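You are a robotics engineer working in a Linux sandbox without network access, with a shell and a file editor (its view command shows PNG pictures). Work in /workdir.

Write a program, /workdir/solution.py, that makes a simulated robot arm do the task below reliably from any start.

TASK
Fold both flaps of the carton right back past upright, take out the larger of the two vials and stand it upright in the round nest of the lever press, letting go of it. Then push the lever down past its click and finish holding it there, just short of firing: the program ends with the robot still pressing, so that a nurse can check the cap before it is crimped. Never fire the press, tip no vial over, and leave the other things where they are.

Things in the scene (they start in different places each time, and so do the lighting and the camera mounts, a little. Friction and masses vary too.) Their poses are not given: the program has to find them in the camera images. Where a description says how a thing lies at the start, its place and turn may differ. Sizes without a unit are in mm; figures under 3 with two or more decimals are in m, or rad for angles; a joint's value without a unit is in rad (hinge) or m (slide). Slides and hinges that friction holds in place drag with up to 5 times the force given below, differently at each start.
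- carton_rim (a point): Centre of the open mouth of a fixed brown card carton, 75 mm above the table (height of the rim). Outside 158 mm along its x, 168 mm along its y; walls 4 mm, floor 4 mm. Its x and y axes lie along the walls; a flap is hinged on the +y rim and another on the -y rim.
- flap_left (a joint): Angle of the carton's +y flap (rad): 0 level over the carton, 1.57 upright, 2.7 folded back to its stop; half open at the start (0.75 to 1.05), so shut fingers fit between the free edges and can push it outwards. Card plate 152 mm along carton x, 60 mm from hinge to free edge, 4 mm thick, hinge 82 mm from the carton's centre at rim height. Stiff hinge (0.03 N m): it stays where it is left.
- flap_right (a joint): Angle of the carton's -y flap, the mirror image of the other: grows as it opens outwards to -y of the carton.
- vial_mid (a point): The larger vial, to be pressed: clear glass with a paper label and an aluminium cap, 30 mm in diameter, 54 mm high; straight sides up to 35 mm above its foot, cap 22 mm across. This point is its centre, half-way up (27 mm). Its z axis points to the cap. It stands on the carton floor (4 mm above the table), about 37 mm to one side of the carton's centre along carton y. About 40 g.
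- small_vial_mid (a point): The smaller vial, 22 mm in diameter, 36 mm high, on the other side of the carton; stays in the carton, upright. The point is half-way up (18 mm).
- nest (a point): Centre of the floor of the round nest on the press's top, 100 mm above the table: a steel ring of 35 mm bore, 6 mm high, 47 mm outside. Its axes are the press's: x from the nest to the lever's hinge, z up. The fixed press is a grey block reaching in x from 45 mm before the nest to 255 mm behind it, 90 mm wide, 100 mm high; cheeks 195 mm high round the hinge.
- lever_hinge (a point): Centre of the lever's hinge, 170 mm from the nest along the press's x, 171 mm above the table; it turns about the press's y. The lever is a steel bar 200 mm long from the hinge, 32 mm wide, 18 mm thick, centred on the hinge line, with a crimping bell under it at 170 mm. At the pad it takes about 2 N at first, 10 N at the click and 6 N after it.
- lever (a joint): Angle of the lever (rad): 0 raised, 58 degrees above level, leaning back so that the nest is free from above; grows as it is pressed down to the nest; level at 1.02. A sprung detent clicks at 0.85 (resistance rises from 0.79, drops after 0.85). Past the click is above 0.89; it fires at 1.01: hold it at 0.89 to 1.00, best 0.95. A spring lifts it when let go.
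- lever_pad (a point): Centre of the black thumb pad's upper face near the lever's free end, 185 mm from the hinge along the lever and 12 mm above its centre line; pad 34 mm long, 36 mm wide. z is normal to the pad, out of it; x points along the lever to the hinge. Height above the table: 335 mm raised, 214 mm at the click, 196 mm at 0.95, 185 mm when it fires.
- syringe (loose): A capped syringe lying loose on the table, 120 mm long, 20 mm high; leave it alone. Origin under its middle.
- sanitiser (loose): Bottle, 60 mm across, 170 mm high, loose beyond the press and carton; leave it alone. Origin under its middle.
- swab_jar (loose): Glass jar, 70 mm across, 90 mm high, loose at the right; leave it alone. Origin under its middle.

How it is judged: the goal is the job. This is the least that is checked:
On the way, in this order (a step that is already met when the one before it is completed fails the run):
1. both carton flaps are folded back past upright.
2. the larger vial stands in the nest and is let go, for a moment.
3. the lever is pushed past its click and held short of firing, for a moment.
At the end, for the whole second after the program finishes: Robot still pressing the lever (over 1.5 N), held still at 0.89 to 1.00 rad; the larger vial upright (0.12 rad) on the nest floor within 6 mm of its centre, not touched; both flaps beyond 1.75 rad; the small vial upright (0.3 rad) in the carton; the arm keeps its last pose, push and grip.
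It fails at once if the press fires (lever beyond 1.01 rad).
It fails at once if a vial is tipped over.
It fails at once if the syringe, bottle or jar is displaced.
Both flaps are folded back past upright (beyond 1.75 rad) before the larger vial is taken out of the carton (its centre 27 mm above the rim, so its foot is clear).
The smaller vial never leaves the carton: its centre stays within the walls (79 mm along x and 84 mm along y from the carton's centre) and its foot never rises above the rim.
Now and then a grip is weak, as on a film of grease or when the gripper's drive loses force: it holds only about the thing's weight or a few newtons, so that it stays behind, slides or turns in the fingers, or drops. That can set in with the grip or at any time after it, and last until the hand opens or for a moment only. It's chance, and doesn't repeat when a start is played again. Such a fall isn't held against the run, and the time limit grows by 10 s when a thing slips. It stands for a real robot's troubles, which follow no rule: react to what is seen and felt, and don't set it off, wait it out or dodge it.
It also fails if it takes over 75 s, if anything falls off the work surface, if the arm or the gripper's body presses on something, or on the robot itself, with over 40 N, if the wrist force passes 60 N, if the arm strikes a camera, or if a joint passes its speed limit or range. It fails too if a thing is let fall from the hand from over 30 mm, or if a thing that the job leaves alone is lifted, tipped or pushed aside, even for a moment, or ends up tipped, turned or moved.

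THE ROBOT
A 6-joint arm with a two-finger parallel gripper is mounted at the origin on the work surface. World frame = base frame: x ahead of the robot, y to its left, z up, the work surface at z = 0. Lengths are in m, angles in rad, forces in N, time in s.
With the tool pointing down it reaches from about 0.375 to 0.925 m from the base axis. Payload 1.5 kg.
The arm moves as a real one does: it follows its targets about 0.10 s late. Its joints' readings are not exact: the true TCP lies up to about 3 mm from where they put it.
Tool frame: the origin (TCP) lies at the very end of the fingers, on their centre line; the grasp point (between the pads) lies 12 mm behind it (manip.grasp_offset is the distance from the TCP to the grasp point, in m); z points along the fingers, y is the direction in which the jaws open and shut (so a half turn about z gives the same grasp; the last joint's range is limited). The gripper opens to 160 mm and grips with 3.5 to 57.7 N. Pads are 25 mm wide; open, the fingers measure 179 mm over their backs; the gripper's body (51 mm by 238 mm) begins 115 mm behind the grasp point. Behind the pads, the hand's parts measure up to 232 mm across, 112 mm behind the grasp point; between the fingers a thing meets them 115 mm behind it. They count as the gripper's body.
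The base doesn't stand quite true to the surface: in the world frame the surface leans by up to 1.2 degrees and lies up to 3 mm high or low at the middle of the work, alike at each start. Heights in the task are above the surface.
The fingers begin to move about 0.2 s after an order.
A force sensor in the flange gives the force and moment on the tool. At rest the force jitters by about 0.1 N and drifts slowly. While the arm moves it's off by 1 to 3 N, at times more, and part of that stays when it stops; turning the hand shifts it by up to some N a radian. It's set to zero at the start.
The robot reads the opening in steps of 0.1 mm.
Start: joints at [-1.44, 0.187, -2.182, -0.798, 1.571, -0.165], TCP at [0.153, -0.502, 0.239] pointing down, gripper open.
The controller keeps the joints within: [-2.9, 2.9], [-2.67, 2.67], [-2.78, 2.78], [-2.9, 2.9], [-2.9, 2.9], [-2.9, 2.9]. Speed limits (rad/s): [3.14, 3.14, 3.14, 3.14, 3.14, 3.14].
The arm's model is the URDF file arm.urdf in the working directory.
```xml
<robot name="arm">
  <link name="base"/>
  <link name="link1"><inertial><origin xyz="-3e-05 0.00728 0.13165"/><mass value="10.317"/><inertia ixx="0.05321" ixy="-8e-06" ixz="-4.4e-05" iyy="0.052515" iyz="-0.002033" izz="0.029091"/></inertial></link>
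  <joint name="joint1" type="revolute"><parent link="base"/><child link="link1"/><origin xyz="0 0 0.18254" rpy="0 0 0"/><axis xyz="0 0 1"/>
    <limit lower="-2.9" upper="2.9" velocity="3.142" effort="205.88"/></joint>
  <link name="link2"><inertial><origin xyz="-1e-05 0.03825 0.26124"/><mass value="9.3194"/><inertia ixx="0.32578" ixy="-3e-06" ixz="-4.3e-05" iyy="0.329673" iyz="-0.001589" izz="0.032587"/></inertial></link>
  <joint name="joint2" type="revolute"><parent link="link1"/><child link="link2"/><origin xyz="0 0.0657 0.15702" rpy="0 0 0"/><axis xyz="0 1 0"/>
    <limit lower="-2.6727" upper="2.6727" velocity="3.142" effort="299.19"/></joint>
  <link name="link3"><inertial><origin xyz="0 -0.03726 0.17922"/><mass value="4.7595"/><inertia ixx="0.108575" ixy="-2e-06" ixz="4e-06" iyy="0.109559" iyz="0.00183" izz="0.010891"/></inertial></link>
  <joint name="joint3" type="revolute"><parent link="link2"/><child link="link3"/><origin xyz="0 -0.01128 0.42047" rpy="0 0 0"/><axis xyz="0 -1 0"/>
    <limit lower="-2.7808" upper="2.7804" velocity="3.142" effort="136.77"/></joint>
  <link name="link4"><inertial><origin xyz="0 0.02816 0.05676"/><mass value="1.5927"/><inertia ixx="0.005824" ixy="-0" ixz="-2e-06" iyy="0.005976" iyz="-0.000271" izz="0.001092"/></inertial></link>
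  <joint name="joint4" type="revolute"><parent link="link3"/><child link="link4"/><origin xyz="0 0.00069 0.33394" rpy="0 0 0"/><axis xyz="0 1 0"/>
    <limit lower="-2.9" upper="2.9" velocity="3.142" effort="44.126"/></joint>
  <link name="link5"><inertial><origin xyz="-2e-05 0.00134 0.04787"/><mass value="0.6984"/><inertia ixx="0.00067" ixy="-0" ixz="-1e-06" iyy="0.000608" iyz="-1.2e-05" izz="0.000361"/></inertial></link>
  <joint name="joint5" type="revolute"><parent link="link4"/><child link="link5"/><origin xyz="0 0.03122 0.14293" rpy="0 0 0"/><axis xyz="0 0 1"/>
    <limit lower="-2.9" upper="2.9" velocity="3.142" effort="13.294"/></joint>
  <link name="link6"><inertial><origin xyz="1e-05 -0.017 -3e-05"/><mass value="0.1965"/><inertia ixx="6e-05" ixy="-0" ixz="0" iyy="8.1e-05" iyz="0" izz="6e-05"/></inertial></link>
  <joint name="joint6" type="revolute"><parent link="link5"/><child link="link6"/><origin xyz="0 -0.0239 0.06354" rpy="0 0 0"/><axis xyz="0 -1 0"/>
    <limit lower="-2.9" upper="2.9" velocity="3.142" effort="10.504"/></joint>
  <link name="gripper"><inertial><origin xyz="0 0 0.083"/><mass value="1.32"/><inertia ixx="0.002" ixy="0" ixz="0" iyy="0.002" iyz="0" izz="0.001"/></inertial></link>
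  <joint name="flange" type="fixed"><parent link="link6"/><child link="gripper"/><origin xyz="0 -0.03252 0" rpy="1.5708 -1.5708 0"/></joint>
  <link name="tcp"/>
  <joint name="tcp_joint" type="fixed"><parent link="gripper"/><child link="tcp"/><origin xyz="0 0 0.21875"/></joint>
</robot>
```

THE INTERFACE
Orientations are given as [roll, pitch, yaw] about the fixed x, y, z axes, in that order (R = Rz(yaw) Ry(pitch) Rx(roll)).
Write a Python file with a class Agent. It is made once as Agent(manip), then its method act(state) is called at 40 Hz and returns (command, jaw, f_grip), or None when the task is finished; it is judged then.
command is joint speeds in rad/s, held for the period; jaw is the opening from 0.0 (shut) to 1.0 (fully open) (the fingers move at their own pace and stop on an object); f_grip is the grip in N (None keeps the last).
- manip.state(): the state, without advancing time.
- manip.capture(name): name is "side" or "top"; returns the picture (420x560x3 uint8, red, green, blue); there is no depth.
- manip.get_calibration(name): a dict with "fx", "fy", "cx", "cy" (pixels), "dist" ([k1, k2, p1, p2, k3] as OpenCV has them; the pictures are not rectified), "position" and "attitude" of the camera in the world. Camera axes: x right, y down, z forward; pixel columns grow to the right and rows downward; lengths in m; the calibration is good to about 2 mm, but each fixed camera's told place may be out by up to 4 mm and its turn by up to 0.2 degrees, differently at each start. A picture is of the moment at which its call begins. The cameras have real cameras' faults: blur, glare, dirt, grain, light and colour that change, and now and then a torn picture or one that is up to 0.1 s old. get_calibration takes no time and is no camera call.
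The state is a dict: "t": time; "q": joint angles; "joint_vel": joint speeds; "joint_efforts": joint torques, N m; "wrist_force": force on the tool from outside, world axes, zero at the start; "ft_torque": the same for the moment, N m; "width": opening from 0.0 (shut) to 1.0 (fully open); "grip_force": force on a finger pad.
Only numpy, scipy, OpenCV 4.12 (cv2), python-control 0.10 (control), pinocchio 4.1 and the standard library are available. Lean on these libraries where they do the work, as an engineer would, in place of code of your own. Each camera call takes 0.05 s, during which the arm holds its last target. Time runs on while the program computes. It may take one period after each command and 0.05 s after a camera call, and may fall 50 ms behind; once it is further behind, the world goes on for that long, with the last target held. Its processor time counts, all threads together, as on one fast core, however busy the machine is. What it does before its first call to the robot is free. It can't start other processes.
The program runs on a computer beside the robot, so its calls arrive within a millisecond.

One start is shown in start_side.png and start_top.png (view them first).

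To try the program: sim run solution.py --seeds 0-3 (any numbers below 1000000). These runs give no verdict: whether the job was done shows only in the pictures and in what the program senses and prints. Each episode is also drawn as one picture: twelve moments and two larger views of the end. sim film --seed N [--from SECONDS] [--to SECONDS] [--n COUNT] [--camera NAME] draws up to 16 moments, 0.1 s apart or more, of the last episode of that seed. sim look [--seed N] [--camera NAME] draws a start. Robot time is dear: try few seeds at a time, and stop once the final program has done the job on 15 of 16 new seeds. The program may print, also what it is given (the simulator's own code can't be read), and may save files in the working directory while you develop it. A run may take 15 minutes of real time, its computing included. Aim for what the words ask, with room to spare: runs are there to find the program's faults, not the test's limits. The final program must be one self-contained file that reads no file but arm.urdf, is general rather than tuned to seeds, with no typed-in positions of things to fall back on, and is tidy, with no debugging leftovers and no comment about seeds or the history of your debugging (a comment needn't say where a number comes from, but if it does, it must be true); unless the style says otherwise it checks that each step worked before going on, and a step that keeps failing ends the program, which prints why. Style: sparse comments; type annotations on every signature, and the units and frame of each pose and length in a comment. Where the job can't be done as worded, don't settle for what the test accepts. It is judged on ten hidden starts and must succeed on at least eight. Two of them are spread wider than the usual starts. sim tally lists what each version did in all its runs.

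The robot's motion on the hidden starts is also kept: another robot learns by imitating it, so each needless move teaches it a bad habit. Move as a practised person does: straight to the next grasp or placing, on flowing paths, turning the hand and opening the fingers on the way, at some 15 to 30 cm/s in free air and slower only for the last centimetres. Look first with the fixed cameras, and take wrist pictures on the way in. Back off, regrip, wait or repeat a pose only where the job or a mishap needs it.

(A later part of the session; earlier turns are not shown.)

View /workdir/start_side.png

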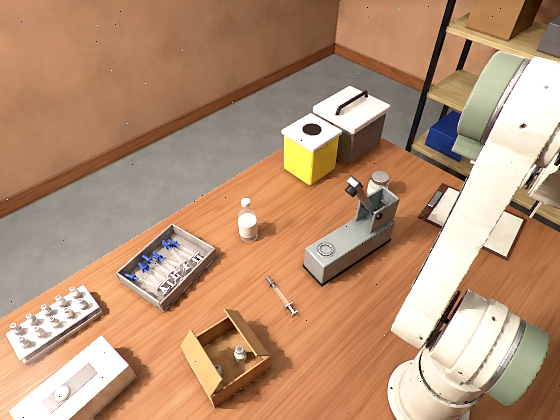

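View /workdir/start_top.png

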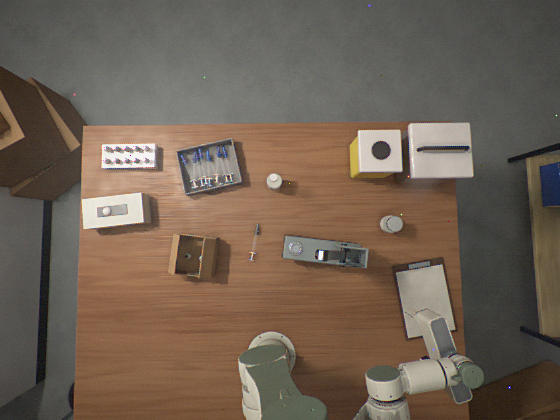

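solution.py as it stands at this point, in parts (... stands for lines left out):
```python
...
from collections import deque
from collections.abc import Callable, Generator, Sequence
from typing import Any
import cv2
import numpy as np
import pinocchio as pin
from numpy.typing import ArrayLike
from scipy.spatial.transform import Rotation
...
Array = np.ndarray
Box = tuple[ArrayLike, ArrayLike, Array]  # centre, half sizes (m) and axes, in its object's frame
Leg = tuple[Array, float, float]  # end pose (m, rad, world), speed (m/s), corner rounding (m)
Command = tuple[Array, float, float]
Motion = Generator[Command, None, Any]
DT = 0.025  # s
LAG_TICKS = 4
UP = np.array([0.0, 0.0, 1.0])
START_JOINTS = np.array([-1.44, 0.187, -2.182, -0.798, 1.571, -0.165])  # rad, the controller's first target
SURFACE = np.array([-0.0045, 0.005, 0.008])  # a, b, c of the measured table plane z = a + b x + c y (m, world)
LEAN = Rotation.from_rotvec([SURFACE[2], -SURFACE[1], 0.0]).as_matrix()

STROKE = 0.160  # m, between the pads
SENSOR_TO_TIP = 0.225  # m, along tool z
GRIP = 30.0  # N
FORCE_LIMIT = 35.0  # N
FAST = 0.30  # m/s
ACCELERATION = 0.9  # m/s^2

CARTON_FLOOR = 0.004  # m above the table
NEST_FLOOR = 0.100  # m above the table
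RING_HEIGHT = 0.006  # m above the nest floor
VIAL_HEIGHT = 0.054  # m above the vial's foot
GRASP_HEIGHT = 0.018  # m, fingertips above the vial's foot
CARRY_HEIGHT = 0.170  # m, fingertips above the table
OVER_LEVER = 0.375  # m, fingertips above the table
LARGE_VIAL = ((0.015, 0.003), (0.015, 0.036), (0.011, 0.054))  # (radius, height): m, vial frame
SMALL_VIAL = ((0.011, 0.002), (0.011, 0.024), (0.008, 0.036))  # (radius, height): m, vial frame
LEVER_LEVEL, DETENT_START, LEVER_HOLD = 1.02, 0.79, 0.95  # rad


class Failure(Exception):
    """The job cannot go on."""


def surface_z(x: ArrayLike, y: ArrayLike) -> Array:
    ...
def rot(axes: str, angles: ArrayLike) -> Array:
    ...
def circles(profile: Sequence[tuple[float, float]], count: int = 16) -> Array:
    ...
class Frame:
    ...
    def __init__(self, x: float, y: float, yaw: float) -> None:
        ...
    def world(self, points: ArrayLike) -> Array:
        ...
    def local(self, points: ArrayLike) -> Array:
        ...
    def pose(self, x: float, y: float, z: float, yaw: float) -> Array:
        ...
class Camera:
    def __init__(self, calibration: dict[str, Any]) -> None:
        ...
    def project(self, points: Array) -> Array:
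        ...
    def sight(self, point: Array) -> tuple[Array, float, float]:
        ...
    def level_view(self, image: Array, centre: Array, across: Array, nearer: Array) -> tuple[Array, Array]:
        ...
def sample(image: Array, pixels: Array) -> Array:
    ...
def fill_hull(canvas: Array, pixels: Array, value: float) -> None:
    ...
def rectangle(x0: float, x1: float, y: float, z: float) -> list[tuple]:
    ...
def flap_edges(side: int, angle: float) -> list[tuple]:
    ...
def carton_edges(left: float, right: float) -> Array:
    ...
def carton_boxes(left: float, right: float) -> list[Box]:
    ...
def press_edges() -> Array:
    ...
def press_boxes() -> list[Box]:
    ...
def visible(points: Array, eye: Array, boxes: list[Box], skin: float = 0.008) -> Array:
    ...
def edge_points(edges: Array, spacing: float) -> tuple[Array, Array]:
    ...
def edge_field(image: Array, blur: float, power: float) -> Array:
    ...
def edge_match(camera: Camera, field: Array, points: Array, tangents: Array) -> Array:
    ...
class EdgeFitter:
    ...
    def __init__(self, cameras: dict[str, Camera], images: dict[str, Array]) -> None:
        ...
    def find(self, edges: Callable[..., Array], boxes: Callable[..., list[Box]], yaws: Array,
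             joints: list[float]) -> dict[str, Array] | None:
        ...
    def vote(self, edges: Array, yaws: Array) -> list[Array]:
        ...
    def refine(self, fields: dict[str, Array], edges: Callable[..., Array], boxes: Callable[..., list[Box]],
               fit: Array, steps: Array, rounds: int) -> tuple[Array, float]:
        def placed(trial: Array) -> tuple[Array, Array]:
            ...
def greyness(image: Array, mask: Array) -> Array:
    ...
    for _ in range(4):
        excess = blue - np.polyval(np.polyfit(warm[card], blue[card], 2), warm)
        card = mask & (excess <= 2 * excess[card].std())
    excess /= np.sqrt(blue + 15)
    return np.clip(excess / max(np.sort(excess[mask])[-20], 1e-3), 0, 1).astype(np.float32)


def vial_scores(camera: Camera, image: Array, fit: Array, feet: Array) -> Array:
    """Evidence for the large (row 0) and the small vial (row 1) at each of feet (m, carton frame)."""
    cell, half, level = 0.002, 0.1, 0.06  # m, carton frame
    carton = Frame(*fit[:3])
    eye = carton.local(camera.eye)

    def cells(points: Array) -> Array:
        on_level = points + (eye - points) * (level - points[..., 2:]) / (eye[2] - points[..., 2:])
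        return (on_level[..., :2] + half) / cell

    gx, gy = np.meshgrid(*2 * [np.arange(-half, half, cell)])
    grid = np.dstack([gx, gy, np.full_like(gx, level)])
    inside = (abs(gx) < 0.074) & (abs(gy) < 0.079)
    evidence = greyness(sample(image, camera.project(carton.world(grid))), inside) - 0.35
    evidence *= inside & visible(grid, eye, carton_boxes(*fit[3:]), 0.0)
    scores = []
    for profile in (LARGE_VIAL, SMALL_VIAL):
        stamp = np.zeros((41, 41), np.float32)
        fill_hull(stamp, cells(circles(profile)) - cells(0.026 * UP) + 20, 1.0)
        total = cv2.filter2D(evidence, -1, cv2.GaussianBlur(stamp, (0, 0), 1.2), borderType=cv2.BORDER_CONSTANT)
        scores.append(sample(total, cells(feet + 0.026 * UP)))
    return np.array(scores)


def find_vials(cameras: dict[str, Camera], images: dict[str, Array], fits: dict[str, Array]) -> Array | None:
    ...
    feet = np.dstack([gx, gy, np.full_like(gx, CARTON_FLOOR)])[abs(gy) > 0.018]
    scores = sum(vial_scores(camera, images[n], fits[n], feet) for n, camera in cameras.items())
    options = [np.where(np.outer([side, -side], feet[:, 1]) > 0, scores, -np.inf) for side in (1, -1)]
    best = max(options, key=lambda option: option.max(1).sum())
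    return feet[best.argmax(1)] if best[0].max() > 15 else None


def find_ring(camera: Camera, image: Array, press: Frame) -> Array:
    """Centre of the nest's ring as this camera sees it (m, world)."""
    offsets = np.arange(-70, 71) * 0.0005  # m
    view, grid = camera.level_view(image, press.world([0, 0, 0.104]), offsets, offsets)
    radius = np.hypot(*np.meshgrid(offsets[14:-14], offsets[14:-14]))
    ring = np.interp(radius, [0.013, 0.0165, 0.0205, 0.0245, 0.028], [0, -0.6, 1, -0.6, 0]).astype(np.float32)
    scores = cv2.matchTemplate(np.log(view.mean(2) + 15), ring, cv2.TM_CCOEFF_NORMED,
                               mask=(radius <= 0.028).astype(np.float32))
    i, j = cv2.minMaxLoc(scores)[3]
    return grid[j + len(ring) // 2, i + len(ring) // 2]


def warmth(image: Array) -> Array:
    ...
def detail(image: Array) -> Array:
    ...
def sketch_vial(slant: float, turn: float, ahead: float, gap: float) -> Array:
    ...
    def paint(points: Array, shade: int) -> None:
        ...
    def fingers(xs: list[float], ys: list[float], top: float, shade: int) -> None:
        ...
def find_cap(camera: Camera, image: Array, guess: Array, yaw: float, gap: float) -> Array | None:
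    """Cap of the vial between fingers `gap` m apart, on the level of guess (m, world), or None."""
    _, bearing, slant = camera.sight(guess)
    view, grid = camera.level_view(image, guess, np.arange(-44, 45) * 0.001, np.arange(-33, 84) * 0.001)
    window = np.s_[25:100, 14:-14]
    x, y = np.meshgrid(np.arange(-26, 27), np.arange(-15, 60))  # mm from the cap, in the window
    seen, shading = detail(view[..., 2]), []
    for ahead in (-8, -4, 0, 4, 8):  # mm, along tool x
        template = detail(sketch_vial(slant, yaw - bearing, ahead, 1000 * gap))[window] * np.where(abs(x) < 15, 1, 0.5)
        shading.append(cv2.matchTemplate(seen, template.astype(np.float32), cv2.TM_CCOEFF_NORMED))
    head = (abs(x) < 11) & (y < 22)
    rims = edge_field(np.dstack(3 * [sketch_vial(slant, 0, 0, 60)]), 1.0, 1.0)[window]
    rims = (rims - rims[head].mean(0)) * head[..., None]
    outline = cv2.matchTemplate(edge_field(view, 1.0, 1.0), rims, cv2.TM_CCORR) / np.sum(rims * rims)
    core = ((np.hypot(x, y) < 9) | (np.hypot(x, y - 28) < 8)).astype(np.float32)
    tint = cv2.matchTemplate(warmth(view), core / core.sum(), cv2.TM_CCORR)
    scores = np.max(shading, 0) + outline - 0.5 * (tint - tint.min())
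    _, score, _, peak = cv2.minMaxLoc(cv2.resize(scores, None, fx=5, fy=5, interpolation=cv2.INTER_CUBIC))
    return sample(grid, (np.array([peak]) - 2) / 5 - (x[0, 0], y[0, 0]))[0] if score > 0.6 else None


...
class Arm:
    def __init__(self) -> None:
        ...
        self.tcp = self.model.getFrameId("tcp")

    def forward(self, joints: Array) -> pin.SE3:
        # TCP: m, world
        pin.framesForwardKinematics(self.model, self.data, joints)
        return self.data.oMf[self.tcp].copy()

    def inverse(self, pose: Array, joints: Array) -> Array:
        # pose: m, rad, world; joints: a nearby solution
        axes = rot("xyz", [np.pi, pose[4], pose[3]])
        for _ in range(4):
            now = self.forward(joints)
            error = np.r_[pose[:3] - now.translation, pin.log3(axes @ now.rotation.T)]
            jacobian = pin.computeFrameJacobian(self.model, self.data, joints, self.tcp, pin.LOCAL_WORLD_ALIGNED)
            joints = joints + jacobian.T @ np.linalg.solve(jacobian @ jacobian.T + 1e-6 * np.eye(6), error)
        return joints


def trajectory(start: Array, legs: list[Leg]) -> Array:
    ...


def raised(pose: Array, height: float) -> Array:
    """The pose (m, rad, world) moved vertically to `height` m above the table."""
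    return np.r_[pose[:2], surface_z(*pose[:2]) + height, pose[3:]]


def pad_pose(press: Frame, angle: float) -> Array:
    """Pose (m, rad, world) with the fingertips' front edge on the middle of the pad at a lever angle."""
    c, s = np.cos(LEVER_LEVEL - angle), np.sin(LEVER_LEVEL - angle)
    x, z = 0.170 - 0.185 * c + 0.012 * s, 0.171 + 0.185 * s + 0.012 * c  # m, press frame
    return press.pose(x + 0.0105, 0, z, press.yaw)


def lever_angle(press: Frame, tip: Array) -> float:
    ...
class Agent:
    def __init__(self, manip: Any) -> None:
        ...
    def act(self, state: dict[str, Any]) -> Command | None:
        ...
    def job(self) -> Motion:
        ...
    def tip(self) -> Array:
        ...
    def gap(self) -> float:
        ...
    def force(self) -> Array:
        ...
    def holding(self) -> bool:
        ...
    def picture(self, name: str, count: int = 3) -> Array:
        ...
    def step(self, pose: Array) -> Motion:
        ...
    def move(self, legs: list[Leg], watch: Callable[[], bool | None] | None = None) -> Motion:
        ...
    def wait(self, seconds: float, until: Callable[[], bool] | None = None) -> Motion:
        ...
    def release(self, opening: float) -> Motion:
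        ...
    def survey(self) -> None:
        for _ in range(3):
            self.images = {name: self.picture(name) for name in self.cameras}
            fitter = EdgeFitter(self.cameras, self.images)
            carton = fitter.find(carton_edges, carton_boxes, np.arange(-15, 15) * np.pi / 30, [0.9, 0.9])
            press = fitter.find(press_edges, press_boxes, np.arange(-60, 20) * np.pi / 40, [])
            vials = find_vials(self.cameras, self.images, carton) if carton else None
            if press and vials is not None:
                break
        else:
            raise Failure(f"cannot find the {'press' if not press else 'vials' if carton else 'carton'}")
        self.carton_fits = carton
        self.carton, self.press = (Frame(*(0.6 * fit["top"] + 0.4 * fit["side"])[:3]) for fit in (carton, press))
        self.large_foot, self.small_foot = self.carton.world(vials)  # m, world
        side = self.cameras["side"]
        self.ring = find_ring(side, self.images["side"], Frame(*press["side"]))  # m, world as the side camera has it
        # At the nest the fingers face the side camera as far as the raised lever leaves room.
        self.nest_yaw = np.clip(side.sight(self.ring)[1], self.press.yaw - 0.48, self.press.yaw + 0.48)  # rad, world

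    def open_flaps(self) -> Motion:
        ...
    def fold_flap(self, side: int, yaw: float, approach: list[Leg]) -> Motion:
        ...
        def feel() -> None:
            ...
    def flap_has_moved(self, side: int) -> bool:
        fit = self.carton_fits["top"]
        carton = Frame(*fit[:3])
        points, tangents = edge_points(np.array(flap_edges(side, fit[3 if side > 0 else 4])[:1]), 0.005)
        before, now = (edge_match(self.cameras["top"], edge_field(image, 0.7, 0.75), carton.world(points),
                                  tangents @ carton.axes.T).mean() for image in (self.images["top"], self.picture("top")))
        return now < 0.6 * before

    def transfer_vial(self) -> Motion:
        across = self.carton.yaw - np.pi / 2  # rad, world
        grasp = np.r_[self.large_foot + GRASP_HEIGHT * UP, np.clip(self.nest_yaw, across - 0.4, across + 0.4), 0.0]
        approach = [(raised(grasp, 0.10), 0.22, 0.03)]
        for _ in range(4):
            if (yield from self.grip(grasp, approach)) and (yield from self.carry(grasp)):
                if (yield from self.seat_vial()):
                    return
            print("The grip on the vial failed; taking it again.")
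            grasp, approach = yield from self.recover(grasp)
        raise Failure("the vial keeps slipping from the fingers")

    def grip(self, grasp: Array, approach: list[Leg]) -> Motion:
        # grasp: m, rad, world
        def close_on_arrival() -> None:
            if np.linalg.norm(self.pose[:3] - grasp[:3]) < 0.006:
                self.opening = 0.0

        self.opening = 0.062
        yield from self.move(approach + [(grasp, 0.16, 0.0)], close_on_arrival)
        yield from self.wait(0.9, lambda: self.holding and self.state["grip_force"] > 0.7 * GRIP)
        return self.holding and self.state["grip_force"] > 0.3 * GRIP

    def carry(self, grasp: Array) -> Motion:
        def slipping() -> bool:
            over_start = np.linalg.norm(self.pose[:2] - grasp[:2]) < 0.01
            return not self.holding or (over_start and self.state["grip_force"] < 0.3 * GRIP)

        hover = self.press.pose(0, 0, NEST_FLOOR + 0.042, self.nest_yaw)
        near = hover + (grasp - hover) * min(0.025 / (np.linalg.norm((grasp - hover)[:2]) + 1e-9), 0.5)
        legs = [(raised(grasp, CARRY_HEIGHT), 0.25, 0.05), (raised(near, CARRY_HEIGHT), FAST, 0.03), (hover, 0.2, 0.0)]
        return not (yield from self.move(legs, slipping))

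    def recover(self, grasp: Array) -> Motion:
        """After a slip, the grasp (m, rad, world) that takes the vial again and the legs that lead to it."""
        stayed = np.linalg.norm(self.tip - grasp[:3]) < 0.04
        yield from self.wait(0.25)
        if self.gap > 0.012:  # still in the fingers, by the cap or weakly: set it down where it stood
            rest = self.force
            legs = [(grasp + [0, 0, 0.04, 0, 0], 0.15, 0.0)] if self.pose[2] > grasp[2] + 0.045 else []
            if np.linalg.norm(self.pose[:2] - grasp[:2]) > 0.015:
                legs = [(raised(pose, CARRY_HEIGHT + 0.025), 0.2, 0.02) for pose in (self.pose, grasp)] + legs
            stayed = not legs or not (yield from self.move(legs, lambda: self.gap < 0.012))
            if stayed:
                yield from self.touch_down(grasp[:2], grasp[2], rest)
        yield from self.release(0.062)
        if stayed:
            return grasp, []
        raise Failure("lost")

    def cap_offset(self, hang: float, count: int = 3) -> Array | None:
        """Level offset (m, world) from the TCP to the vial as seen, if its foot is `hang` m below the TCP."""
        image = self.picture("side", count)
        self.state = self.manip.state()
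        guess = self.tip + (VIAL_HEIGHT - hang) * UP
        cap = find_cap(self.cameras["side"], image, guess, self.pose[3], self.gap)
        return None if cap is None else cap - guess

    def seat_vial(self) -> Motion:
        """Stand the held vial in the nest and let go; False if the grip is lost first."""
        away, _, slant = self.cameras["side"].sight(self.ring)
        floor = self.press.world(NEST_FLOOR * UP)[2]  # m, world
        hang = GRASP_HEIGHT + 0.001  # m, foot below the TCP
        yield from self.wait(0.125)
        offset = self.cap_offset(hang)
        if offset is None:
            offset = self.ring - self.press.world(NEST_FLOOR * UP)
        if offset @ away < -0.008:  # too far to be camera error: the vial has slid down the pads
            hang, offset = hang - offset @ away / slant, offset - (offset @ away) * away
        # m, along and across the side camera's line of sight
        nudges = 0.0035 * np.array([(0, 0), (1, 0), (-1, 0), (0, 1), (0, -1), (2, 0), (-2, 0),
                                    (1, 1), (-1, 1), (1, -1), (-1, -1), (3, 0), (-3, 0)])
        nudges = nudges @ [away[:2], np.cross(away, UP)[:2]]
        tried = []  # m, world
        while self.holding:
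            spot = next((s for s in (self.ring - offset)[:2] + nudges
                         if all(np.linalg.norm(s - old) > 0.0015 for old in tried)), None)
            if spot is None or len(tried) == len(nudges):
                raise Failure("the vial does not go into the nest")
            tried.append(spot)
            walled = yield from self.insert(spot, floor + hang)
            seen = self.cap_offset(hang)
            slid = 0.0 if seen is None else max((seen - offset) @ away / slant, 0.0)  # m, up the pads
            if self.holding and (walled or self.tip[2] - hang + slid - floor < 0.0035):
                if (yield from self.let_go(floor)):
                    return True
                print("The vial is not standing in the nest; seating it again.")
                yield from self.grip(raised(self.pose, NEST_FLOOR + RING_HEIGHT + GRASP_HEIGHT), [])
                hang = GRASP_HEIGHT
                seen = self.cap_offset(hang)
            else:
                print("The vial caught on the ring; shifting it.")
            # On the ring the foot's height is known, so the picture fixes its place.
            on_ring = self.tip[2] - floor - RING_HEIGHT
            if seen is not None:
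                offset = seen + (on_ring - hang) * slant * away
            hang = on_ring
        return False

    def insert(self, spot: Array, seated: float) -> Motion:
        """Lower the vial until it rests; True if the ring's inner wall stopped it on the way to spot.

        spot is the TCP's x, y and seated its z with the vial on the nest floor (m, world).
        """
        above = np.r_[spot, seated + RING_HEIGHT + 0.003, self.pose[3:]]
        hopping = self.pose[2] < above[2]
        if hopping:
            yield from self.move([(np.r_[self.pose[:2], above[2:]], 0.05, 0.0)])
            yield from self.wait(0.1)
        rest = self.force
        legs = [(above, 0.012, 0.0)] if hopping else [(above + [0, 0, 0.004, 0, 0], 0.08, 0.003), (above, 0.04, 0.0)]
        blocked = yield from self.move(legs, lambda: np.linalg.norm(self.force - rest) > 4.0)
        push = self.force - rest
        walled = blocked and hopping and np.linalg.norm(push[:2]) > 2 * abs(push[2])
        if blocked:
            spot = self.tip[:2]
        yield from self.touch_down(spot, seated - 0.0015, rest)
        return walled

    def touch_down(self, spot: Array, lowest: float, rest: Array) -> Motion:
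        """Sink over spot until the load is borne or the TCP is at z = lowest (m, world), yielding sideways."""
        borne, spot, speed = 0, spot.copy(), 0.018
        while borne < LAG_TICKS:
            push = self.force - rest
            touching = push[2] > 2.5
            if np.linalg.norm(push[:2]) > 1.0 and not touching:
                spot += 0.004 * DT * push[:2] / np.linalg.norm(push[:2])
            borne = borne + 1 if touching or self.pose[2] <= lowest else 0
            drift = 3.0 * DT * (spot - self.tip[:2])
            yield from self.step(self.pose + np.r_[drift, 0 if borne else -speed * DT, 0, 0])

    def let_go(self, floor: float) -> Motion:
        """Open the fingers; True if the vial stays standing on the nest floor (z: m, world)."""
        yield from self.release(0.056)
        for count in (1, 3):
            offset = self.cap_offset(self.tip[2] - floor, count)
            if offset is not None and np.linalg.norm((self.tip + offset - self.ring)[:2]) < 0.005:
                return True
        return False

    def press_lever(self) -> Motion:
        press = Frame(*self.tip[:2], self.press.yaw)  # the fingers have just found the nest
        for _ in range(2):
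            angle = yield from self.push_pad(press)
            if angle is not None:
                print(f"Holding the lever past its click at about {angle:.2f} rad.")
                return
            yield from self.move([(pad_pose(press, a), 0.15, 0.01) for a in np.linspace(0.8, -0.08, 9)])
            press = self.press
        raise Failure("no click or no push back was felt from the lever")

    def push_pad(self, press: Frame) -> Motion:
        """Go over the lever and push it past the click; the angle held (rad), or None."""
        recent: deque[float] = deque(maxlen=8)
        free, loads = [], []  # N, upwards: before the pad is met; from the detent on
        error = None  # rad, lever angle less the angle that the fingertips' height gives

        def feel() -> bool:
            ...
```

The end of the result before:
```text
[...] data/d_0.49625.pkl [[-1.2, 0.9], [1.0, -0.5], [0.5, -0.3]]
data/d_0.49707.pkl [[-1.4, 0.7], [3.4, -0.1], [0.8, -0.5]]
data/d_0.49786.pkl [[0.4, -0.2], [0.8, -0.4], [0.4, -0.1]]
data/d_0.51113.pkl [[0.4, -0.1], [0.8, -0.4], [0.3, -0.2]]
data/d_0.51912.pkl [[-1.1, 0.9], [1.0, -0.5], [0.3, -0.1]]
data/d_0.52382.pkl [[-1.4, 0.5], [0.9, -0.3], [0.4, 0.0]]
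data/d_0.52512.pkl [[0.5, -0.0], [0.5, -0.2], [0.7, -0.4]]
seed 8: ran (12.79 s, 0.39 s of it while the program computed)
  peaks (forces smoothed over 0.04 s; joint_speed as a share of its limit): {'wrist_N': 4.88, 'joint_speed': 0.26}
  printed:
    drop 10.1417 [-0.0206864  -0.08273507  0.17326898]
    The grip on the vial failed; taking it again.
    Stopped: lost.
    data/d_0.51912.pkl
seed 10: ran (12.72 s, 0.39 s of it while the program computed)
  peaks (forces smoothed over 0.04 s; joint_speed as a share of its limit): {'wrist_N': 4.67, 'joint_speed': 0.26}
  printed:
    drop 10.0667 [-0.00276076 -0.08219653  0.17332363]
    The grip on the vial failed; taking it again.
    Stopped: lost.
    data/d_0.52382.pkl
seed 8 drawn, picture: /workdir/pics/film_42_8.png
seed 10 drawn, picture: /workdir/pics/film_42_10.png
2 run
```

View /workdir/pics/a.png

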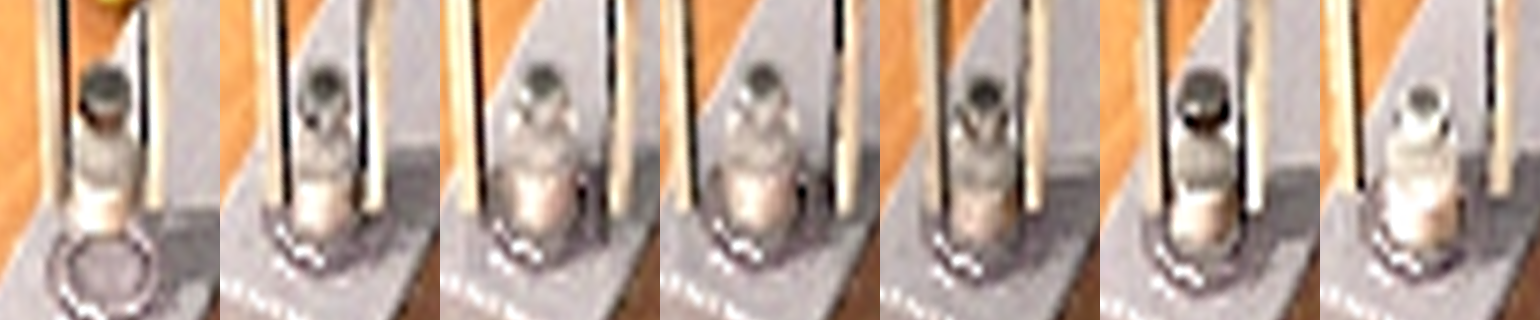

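```bash
cd /workdir; python3 - <<'E'
import cv2,numpy as np
cv2.imwrite('pics/a.png',cv2.resize(np.vstack([cv2.imread('pics/film_42_%d.png'%k)[780:] for k in(8,10)]),None,fx=1.5,fy=1.5,interpolation=cv2.INTER_CUBIC))
E
python3 - <<'E'
import pickle,glob,numpy as np
for f in sorted(glob.glob('data/d_*')):
    L=[l for l in pickle.load(open(f,'rb'))['log'] if l['tag'] in('carry','insert','touch_down')]
    print(f,[round(l['grip_force'],1) for l in L[::12]])
E
```

View /workdir/pics/a.png

```text
data/d_0.48543.pkl [30.0, 30.0, 30.0, 30.0, 30.0, 30.0, 30.0, 30.0, 30.0, 30.0]
data/d_0.48818.pkl [30.0, 30.0, 30.0, 30.0, 30.0, 30.0, 30.0, 30.0, 30.0, 30.0, 30.0, 30.0, 30.0, 30.0]
data/d_0.48883.pkl [30.0, 30.0, 30.0, 30.0, 30.0, 30.0, 30.0, 30.0, 30.0, 30.0, 30.0]
data/d_0.49522.pkl [30.0, 30.0, 30.0, 30.0, 30.0, 30.0, 30.0, 30.0, 30.0, 30.0, 30.0, 30.0, 30.0]
data/d_0.49625.pkl [30.0, 30.0, 30.0, 30.0, 30.0, 30.0, 30.0, 30.0, 30.0, 30.0]
data/d_0.49707.pkl [30.0, 30.0, 30.0, 30.0, 30.0, 30.0, 30.0, 30.0, 30.0, 30.0, 30.0, 30.0, 30.0, 30.0, 30.0, 30.0, 30.0]
data/d_0.49786.pkl [30.0, 30.0, 30.0, 30.0, 30.0, 30.0, 30.0, 30.0, 30.0, 30.0, 30.0, 30.0, 30.0]
data/d_0.51113.pkl [30.0, 30.0, 30.0, 30.0, 30.0, 30.0, 30.0, 30.0, 30.0, 30.0, 30.0]
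data/d_0.51912.pkl [30.0, 30.0, 30.0, 30.0, 30.0]
data/d_0.52382.pkl [30.0, 30.0, 30.0, 30.0, 30.0]
data/d_0.52512.pkl [30.0, 10.8, 10.7, 10.7, 10.7, 10.7, 10.7, 10.7, 10.7, 10.7, 10.7]
```

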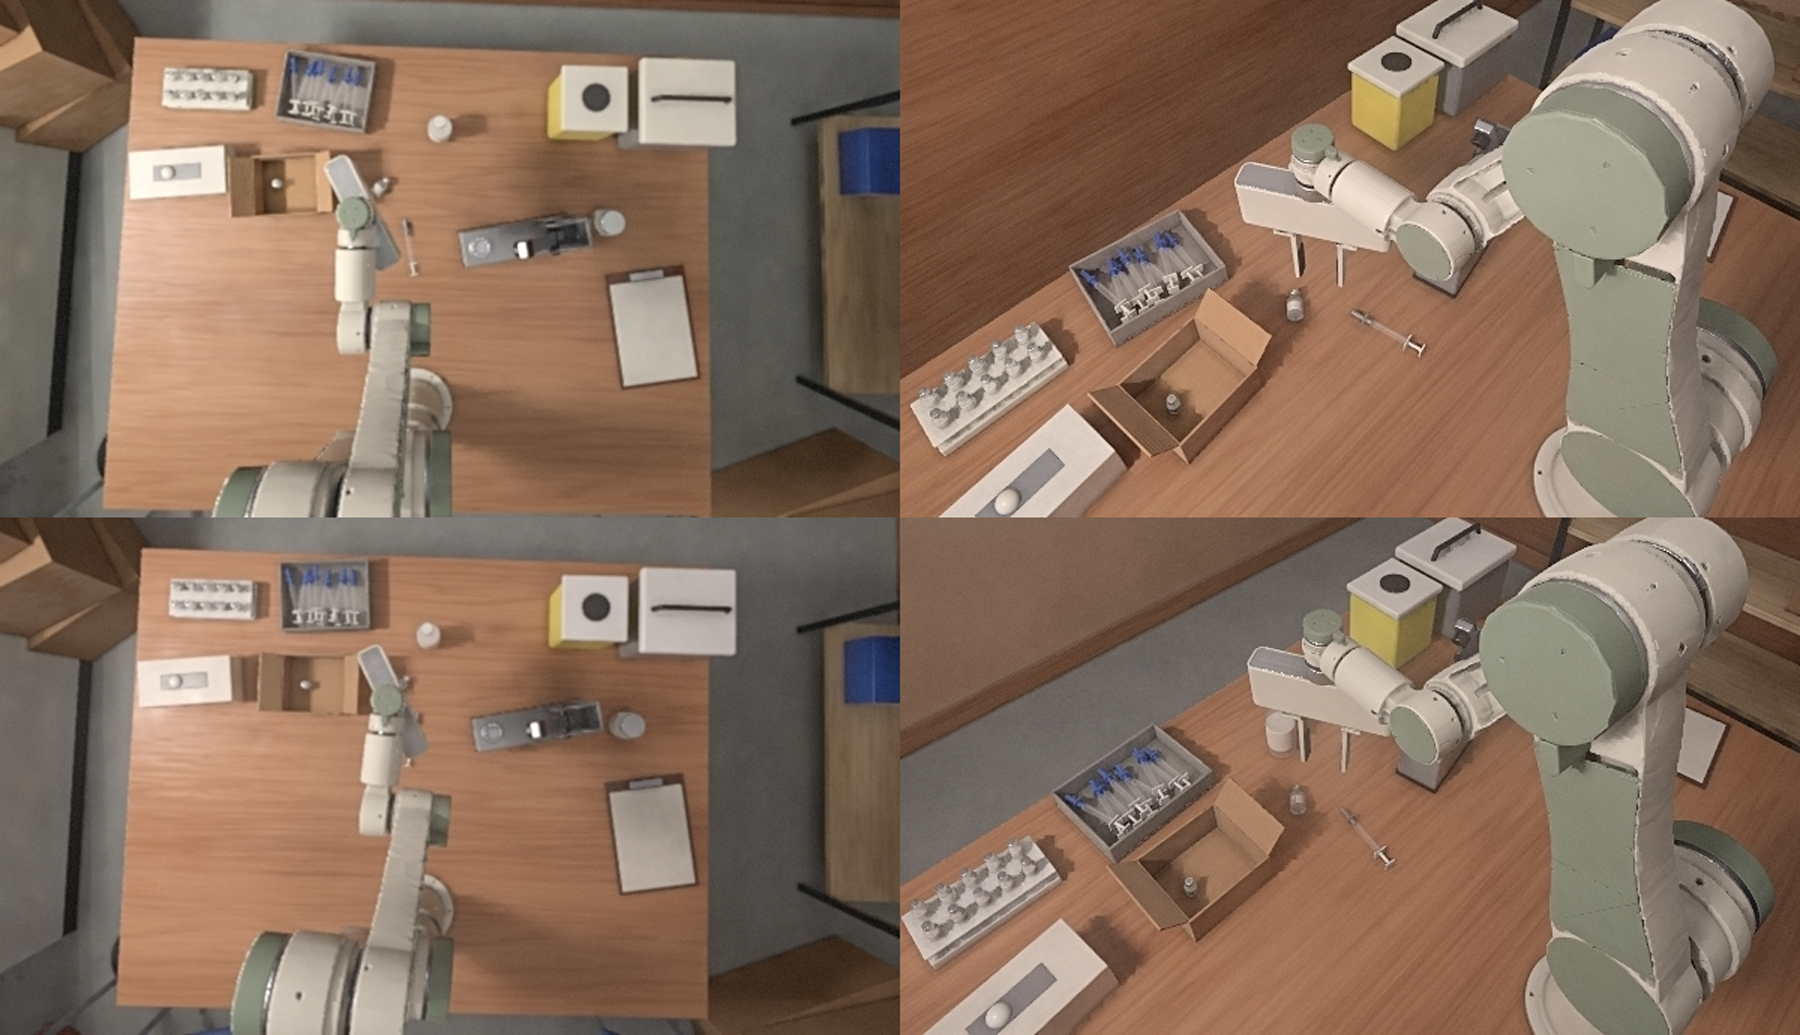

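```bash
cd /workdir; python3 - <<'E'
exec(open('ed.py').read())
rep("if score > 0.6 else None","if score > 0.42 else None")
between("def vial_scores(","def find_ring(",'''class VialFinder:
    """One camera's picture laid on a level plane round the carton. Points are in m, carton frame."""

    CELL, LEVEL = 0.002, 0.06  # m; m above the table

    def __init__(self, camera: Camera, fit: Array, half: float) -> None:
        self.half, self.boxes = half, carton_boxes(*fit[3:])
        carton = Frame(*fit[:3])
        self.eye = carton.local(camera.eye)
        gx, gy = np.meshgrid(*2 * [np.arange(-half, half, self.CELL)])
        self.grid = np.dstack([gx, gy, np.full_like(gx, self.LEVEL)])
        self.inside = (abs(gx) < 0.074) & (abs(gy) < 0.079)
        self.pixels = camera.project(carton.world(self.grid))

    def on_level(self, points: Array, level: float) -> Array:
        return points + (self.eye - points) * (level - points[..., 2:]) / (self.eye[2] - points[..., 2:])

    def cells(self, points: Array) -> Array:
        return (self.on_level(points, self.LEVEL)[..., :2] + self.half) / self.CELL

    def in_carton(self, image: Array) -> Array:
        """Evidence of a vial: above 0 for, below 0 against, 0 where nothing can be seen."""
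        seen = self.inside.copy()
        seen[self.inside] = visible(self.grid[self.inside], self.eye, self.boxes, 0.0)
        return (greyness(sample(image, self.pixels), self.inside) - 0.35) * seen

    def on_table(self, image: Array, before: Array) -> Array:
        """Evidence of something grey where the wood was bare before."""
        now, then = (sample(warmth(cv2.GaussianBlur(im, (0, 0), 0.5)), self.pixels) for im in (image, before))
        near = np.hypot(self.grid[..., 0], self.grid[..., 1]) < 0.25
        seen = ~self.inside
        seen[near] &= visible(self.on_level(self.grid[near], 0.015), self.eye, self.boxes, 0.0)
        wood, shift = np.median(then[seen & near]), np.median((now - then)[seen & near])
        return (np.clip((np.minimum(then, wood) + shift - now) / max(0.8 * wood, 0.2), 0, 1) - 0.35) * seen

    def scores(self, evidence: Array, parts: list[Array], centres: Array) -> Array:
        """Evidence summed over the outline of convex parts, given about their centre, at each of centres."""
        stamp, middle = np.zeros((45, 45), np.float32), centres.reshape(-1, 3).mean(0)
        for part in parts:
            fill_hull(stamp, self.cells(middle + part) - self.cells(middle) + 22, 1.0)
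        total = cv2.filter2D(evidence, -1, cv2.GaussianBlur(stamp, (0, 0), 1.2), borderType=cv2.BORDER_CONSTANT)
        return sample(total, self.cells(centres))

    def standing(self, evidence: Array, profile: Sequence[tuple[float, float]], feet: Array) -> Array:
        return self.scores(evidence, [circles(profile) - VIAL_WAIST * UP], feet + VIAL_WAIST * UP)


def find_vials(cameras: dict[str, Camera], images: dict[str, Array], fits: dict[str, Array]) -> Array | None:
    """Feet of the large and the small vial (m, carton frame), or None."""
    gx, gy = np.meshgrid(np.arange(-0.035, 0.035, 0.001), np.arange(-0.06, 0.06, 0.001))
    feet = np.dstack([gx, gy, np.full_like(gx, CARTON_FLOOR)])[abs(gy) > 0.018]
    scores = np.zeros((2, len(feet)))
    for name, camera in cameras.items():
        finder = VialFinder(camera, fits[name], 0.1)
        evidence = finder.in_carton(images[name])
        scores += [finder.standing(evidence, profile, feet) for profile in (LARGE_VIAL, SMALL_VIAL)]
    options = [np.where(np.outer([side, -side], feet[:, 1]) > 0, scores, -np.inf) for side in (1, -1)]
    best = max(options, key=lambda option: option.max(1).sum())
    return feet[best.argmax(1)] if best[0].max() > 15 else None


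def find_fallen_vial(views: list[tuple[VialFinder, Array]], nest: Array) -> tuple[Array, float | None] | None:
    """The point under the vial's waist and, if it lies, its cap's bearing (m, rad, carton frame), or None.

    The search covers the carton and the table from there to the nest (m, carton frame).
    """
    gx, gy = np.meshgrid(*2 * [np.arange(-0.6, 0.6, 0.003)])
    in_carton = (abs(gx) < 0.062) & (abs(gy) < 0.067)
    places = np.dstack([gx, gy, CARTON_FLOOR * in_carton])
    share = np.clip(places @ nest / (nest @ nest), 0, 1)
    likely = np.linalg.norm(places - share[..., None] * nest, axis=-1) < 0.2
    likely &= in_carton | (abs(gx) > 0.092) | (abs(gy) > 0.097)
    blobs = sum(finder.standing(evidence, LARGE_VIAL, places) for finder, evidence in views)[likely]
    if blobs.max() < 20:
        return None
    shifts = np.arange(-8, 9) * 0.001  # m
    near = places[likely][blobs.argmax()] + [(x, y, 0) for x in shifts for y in shifts]
    body, cap = ((0.015, 0.002), (0.015, 0.037), (0.008, 0.044)), ((0.010, 0.048), (0.010, 0.054))  # m, vial frame
    best = (-np.inf, None, None)
    for bearing in [None, *np.arange(32) * np.pi / 16]:
        axes, height = (np.eye(3), VIAL_WAIST) if bearing is None else (rot("yz", [np.pi / 2, bearing]), VIAL_RADIUS)
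        parts = [(circles(profile) - VIAL_WAIST * UP) @ axes.T for profile in (body, cap)]
        scores = np.array([finder.scores(evidence, parts, near + height * UP) for finder, evidence in views])
        weights = scores.max(1).clip(1e-3)
        if weights.sum() > best[0]:
            best = (weights.sum(), np.average(near[scores.argmax(1)], 0, weights ** 2), bearing)
    return best[1:]


''')
rep('''        total = cv2.filter2D(evidence, -1, cv2.GaussianBlur(stamp, (0, 0), 1.2), borderType=cv2.BORDER_CONSTANT)
        return sample(total, self.cells(centres))''','''        cells = self.cells(centres)
        left, top = (cells.reshape(-1, 2).min(0) - 24).clip(0).astype(int)
        right, bottom = (cells.reshape(-1, 2).max(0) + 25).astype(int)
        total = cv2.filter2D(evidence[top:bottom, left:right], -1, cv2.GaussianBlur(stamp, (0, 0), 1.2),
                             borderType=cv2.BORDER_CONSTANT)
        return sample(total, cells - (left, top))''')
rep("GRASP_HEIGHT = 0.018","VIAL_WAIST = 0.022  # m above the vial's foot\nVIAL_RADIUS = 0.015  # m\nGRASP_HEIGHT = 0.018")
rep("SENSOR_TO_TIP =","AROUND_VIAL = 0.060  # m, between the pads\nSENSOR_TO_TIP =")
rep("LEVER_LEVEL, DETENT_START, LEVER_HOLD = 1.02","FLAP_FOLDED = 2.35  # rad\nLEVER_LEVEL, DETENT_START, LEVER_HOLD = 1.02")
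rep("    def inverse(",'''    def skeleton(self, joints: Array) -> Array:
        # Points along the links: m, world
        tip = self.forward(joints).translation
        origins = np.array([placement.translation for placement in self.data.oMi] + [tip])
        return np.linspace(origins[:-1], origins[1:], 8).reshape(-1, 3)

    def inverse(''')
rep("def pad_pose(",'''def overhead(start: Array, end: Array, height: float = CARRY_HEIGHT) -> list[Leg]:
    """Legs up from start and across to above end (m, rad, world), keeping away from the arm's base."""
    legs = [(raised(start, height), 0.25, 0.05), (raised(end, height), FAST, 0.03)]
    middle = raised((start + end) / 2, height)
    radius = np.hypot(*middle[:2])  # m from the base axis
    if radius < 0.40:
        legs.insert(1, (np.r_[middle[:2] * 0.43 / radius, middle[2:]], FAST, 0.1))
    return legs


def tilted(point: Array, yaw: float, pitch: float) -> Array:
    """Pose (m, rad, world) whose pads end just beyond point (m, world)."""
    return np.r_[point + 0.004 * rot("xyz", [np.pi, pitch, yaw])[:, 2], yaw, pitch]


def pad_pose(''')
between("    def transfer_vial(","    def cap_offset(",'''    def transfer_vial(self) -> Motion:
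        grasp = self.upright_grasp(self.carton.world(self.large_foot))
        approach = [(raised(grasp, 0.10), 0.22, 0.03)]
        for _ in range(4):
            if (yield from self.grip(grasp, approach)) and (yield from self.carry(grasp)):
                if (yield from self.seat_vial()):
                    return
            print("The grip on the vial failed.")
            if np.linalg.norm((self.tip - self.ring)[:2]) < 0.02:
                yield from self.wait(0.25)
                if self.gap < 0.012 and (yield from self.let_go()):
                    return
            grasp, approach = (grasp, []) if (yield from self.put_back(grasp)) else (yield from self.retrieve())
        raise Failure("the vial keeps slipping from the fingers")

    def upright_grasp(self, foot: Array) -> Array:
        # foot: m, world; the result: m, rad, world
        x, y, _ = self.carton.local(foot)
        if 0.035 < abs(x) < 0.079 and abs(y) < 0.084:  # no room for a finger between vial and wall
            return np.r_[foot + GRASP_HEIGHT * UP, self.carton.yaw, 0.0]
        across = self.carton.yaw - np.pi / 2
        play = 0.0 if 0.048 < abs(y) < 0.084 else 0.35
        return np.r_[foot + GRASP_HEIGHT * UP, np.clip(self.nest_yaw, across - play, across + play), 0.0]

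    def grip(self, grasp: Array, approach: list[Leg]) -> Motion:
        # grasp: m, rad, world
        def arrive() -> bool:
            if np.linalg.norm(self.pose - grasp) < 0.006:
                self.opening = 0.0
            return self.force[2] > 10.0

        self.opening = self.opening or AROUND_VIAL
        if (yield from self.move(approach + [(grasp, 0.16, 0.0)], arrive)):
            yield from self.move([(self.pose + [0, 0, 0.03, 0, 0], 0.2, 0.0)])
            return False
        yield from self.wait(0.9, lambda: self.holding and self.state["grip_force"] > 0.7 * GRIP)
        return self.holding and self.state["grip_force"] > 0.7 * GRIP

    def carry(self, grasp: Array) -> Motion:
        # grasp: m, rad, world
        def slipping() -> bool:
            over_start = np.linalg.norm(self.pose[:2] - grasp[:2]) < 0.01
            return not self.holding or (over_start and self.state["grip_force"] < 0.5 * GRIP)

        hover = self.press.pose(0, 0, NEST_FLOOR + 0.042, self.nest_yaw)
        near = hover + (grasp - hover) * 0.025 / np.linalg.norm((grasp - hover)[:2])
        return not (yield from self.move(overhead(grasp, near) + [(hover, 0.2, 0.0)], slipping))

    def put_back(self, grasp: Array) -> Motion:
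        """Open the hand after a slip; True if the vial is left standing at grasp (m, rad, world)."""
        stayed = 0.012 < self.gap < 0.033 and np.linalg.norm(self.tip - grasp[:3]) < 0.04
        yield from self.wait(0.25)
        if 0.012 < self.gap < 0.033:  # still in the fingers, weakly or by the cap
            rest = self.force
            low = grasp + [0, 0, 0.02 if self.holding else 0.04, 0, 0]
            legs = [(low, 0.15, 0.0)] if self.pose[2] > low[2] else []
            if np.linalg.norm(self.pose[:2] - grasp[:2]) > 0.02:
                legs = overhead(self.pose, grasp, CARRY_HEIGHT + 0.025) + legs
            stayed = not legs or not (yield from self.move(legs, lambda: self.gap < 0.012))
            if stayed:
                yield from self.touch_down(grasp[:2], grasp[2], rest)
        yield from self.release(AROUND_VIAL)
        return stayed

    def retrieve(self) -> Motion:
        """Look for the lost vial and stand it up if it lies; its grasp (m, rad, world) and the legs to it."""
        lookout = self.press.pose(0.12, -0.03, OVER_LEVER + 0.03, self.press.yaw)
        clear = self.press.pose(-0.03, 0, OVER_LEVER + 0.03, self.press.yaw)
        rise = raised(self.pose, max(CARRY_HEIGHT, self.pose[2]) + 0.02)
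        yield from self.move([(rise, 0.25, 0.03), (clear, FAST, 0.04), (lookout, FAST, 0.0)])
        place, bearing = yield from self.spot_fallen_vial()
        if bearing is None:
            grasp = self.upright_grasp(place)
        else:
            facing = np.arctan2(place[1], place[0]) - np.pi / 2  # rad, world
            grasp = np.r_[place + 0.007 * UP, facing + (bearing - facing + np.pi / 2) % np.pi - np.pi / 2, 0.0]
        if not self.has_room(grasp):
            raise Failure("there is no room for the hand where the vial fell")
        approach = [(clear, FAST, 0.04), (raised(grasp, CARRY_HEIGHT), FAST, 0.03)]
        if bearing is None:
            return grasp, approach
        if not (yield from self.grip(grasp, approach)):
            raise Failure("cannot grip the fallen vial")
        return (yield from self.stand_up(np.sign(np.cos(bearing - grasp[3]))))

    def spot_fallen_vial(self) -> Motion:
        """Where the vial has come to rest and, if it lies, its cap's bearing (m, rad, world)."""
        finders = {n: VialFinder(camera, np.r_[self.carton_fits[n][:3], FLAP_FOLDED, FLAP_FOLDED], 0.65)
                   for n, camera in self.cameras.items()}
        arm = self.arm.skeleton(self.joints)
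        last = None
        for _ in range(6):
            yield from self.wait(0.1)
            views = []
            for name, finder in finders.items():
                camera, image = self.cameras[name], self.picture(name)
                evidence = finder.in_carton(image) + finder.on_table(image, self.images[name])
                fill_hull(evidence, finder.cells(self.small_foot + 1.2 * circles(SMALL_VIAL)), 0.0)
                free = np.ones(image.shape[:2], np.float32)
                for pixel, depth in zip(camera.project(arm), (arm - camera.eye) @ camera.axes[:, 2]):
                    cv2.circle(free, pixel.astype(int).tolist(), int(0.11 * camera.focal[0] / depth), 0.0, -1)
                views.append((finder, evidence * sample(free, finder.pixels)))
            found = find_fallen_vial(views, self.carton.local(self.press.origin))
            if found and last and np.linalg.norm(found[0] - last[0]) < 0.003:
                return self.carton.world(found[0]), None if found[1] is None else found[1] + self.carton.yaw
            last = found
        raise Failure("the vial fell and is not to be seen at rest")

    def has_room(self, grasp: Array) -> bool:
        """Whether the fingers miss the flaps and the hand's body misses all tall things at grasp (m, rad, world)."""
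        hand = rot("z", grasp[3])
        tips = self.carton.local(grasp[:3] + [(x, y, 0) for x in (-0.012, 0.012) for y in (-0.04, 0.04)] @ hand.T)
        x, y = abs(tips[:, :2]).T
        if np.any((x < 0.082) & (y < 0.128) & ((x > 0.075) | (y > 0.080))):
            return False
        wings = [(x, y, 0.125) for x in (-0.025, 0, 0.025) for y in np.linspace(-0.13, 0.13, 14)]  # m from the TCP
        body = grasp[:3] + wings @ hand.T
        x, y, _ = self.press.local(body).T
        filled = (x < -0.06) | (abs(y) > 0.06)
        for name, camera in self.cameras.items():
            tint = warmth(cv2.GaussianBlur(self.images[name], (0, 0), 2))
            wood = np.median(sample(tint, camera.project(self.carton.world(circles([(0.18, 0.0)], 40)))))
            filled &= sample(tint, camera.project(body)) < 0.5 * wood
        return not filled.any()

    def stand_up(self, cap_side: float) -> Motion:
        """Lay the vial on open table and stand it up in two grips; its cap points along cap_side * tool x."""
        bearings = np.arctan2(self.carton.origin[1], self.carton.origin[0]) + np.arange(0.3, 1.2, 0.02)  # rad, world
        spots = (Frame(0.5 * np.cos(b), 0.5 * np.sin(b), b - np.pi / 2) for b in bearings)
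        spot = next(s for s in spots if np.linalg.norm(s.origin - self.carton.origin) > 0.31)
        pitch = cap_side * np.pi / 4

        def at(height: float, lean: float) -> Array:
            # height: m, the vial's waist above the table
            return tilted(spot.world(height * UP), spot.yaw, lean)

        def set_down(legs: list[Leg], depth: float) -> Motion:
            # depth: m, at most, below the legs' end
            if (yield from self.move(legs, lambda: not self.holding)):
                raise Failure("the vial slipped again while it was being stood up")
            yield from self.wait(0.2)
            yield from self.touch_down(self.pose[:2], self.pose[2] - depth, self.force)
            yield from self.release(0.044)

        low = at(VIAL_RADIUS + 0.005, 0.0)
        yield from set_down(overhead(self.pose, low) + [(low, 0.2, 0.0)], 0.013)
        if not (yield from self.grip(at(VIAL_RADIUS + 0.001, pitch), [(at(VIAL_RADIUS + 0.002, pitch / 2), 0.2, 0.03)])):
            raise Failure("cannot grip the lying vial")
        yield from set_down([(at(0.045, pitch), 0.15, 0.015), (at(0.045, -pitch), 0.22, 0.005),
                             (at(VIAL_WAIST + 0.012, -pitch), 0.05, 0.0)], 0.022)
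        return spot.pose(0, 0, GRASP_HEIGHT, spot.yaw), []

''')
rep("self.large_foot, self.small_foot = self.carton.world(vials)  # m, world","self.large_foot, self.small_foot = vials  # m, carton frame\n        self.nest = self.press.world(NEST_FLOOR * UP)  # m, world")
rep("floor = self.press.world(NEST_FLOOR * UP)[2]  # m, world","floor = self.nest[2]  # m, world")
rep("offset = self.ring - self.press.world(NEST_FLOOR * UP)","offset = self.ring - self.nest")
rep("self.let_go(floor)","self.let_go()")
between("    def let_go(","        for count in (1, 3)",'''    def let_go(self) -> Motion:
        """Open the fingers; True if the vial is then seen standing on the nest floor."""
        yield from self.release(0.056)
''')
rep("self.cap_offset(self.tip[2] - floor, count)","self.cap_offset(self.tip[2] - self.nest[2], count)")
between("        legs = [(above, 0.012, 0.0)] if hopping","        if blocked:",'''        legs = [(above, 0.012, 0.0)]
        if not hopping:  # the last leg only carries the speed over into touch_down
            legs = [(above + [0, 0, dz, 0, 0], speed, 0.004) for dz, speed in ((0.005, 0.05), (0.001, 0.03), (-0.01, SINK))]
        yield from self.move(legs, lambda: np.linalg.norm(self.force - rest) > 4.0 or self.pose[2] < above[2] - 1e-4)
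        push = self.force - rest
        blocked = np.linalg.norm(push) > 4.0
        walled = blocked and hopping and np.linalg.norm(push[:2]) > 2 * abs(push[2])
''')
rep("borne, spot, speed = 0, spot.copy(), 0.018","borne, spot = 0, spot.copy()")
rep("-speed * DT, 0, 0]","-SINK * DT, 0, 0]"); rep("drift = 3.0 * DT","drift = 1.5 * DT")
rep("FAST = 0.30  # m/s","FAST, SINK = 0.30, 0.016  # m/s")
save()
E
cat >> devtail.py <<'E'
    def spot_fallen_vial(s):
        r=yield from super().spot_fallen_vial(); print('fallen',s.state['t'],r); return r
E
cat solution.py devtail.py droptail.py | sed 's/WHEN/s.carton.local(s.tip)[1]<-.08/' > drop.py; sim run drop.py --seeds 8,10
```

```text
seed 8: ran (39.85 s, 0.78 s of it while the program computed)
  peaks (forces smoothed over 0.04 s; joint_speed as a share of its limit): {'wrist_N': 15.98, 'joint_speed': 0.41}
  printed:
    drop 10.1083 [-0.01972379 -0.08364012  0.17334093]
    The grip on the vial failed.
    fallen 14.2 (array([ 0.57820387,  0.11380929, -0.00069856]), np.float64(5.586235214507399))
    t 32.2 hang 19.0 foot 24.1 gap 29.4 off ([3.4, 2.2], 'to ring', [-0.2, 1.3]) [ 0.   0.1 -0.6]
    t 33.5 hang 19.0 foot -1.5 gap 29.4 off ([3.6, 2.4], 'to ring', [0.4, 0.1]) [-0.1 -0.1  0.9]
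    t 33.9 hang 17.3 foot -0.1 gap 54.0 off ([3.0, 2.2], 'to ring', [-0.6, 0.1]) [-0.1  0.1  0.1]
    Holding the lever past its click at about 0.94 rad.
    data/d_0.51912.pkl
seed 10: ran (39.88 s, 0.71 s of it while the program computed)
  peaks (forces smoothed over 0.04 s; joint_speed as a share of its limit): {'wrist_N': 14.81, 'joint_speed': 0.38}
  printed:
    drop 10.025 [-0.00358529 -0.08112332  0.17337765]
    The grip on the vial failed.
    fallen 13.975 (array([ 0.61288981,  0.06244128, -0.00093607]), np.float64(5.693457926853908))
    t 32.2 hang 19.0 foot 23.7 gap 29.3 off ([-6.4, -2.8], 'to ring', [-4.2, -0.1]) [ 0.1  0.2 -1.1]
    t 33.6 hang 19.0 foot -1.1 gap 29.3 off ([-5.8, -3.4], 'to ring', [1.1, -0.5]) [-0.2  0.1  1.3]
    t 34.0 hang 17.5 foot 0.0 gap 54.0 off ([-6.4, -3.2], 'to ring', [-0.2, -0.3]) [-0.1  0.1  0.6]
    Holding the lever past its click at about 0.94 rad.
    data/d_0.52382.pkl
seed 8 drawn, picture: /workdir/pics/film_44_8.png
seed 10 drawn, picture: /workdir/pics/film_44_10.png
2 run
```

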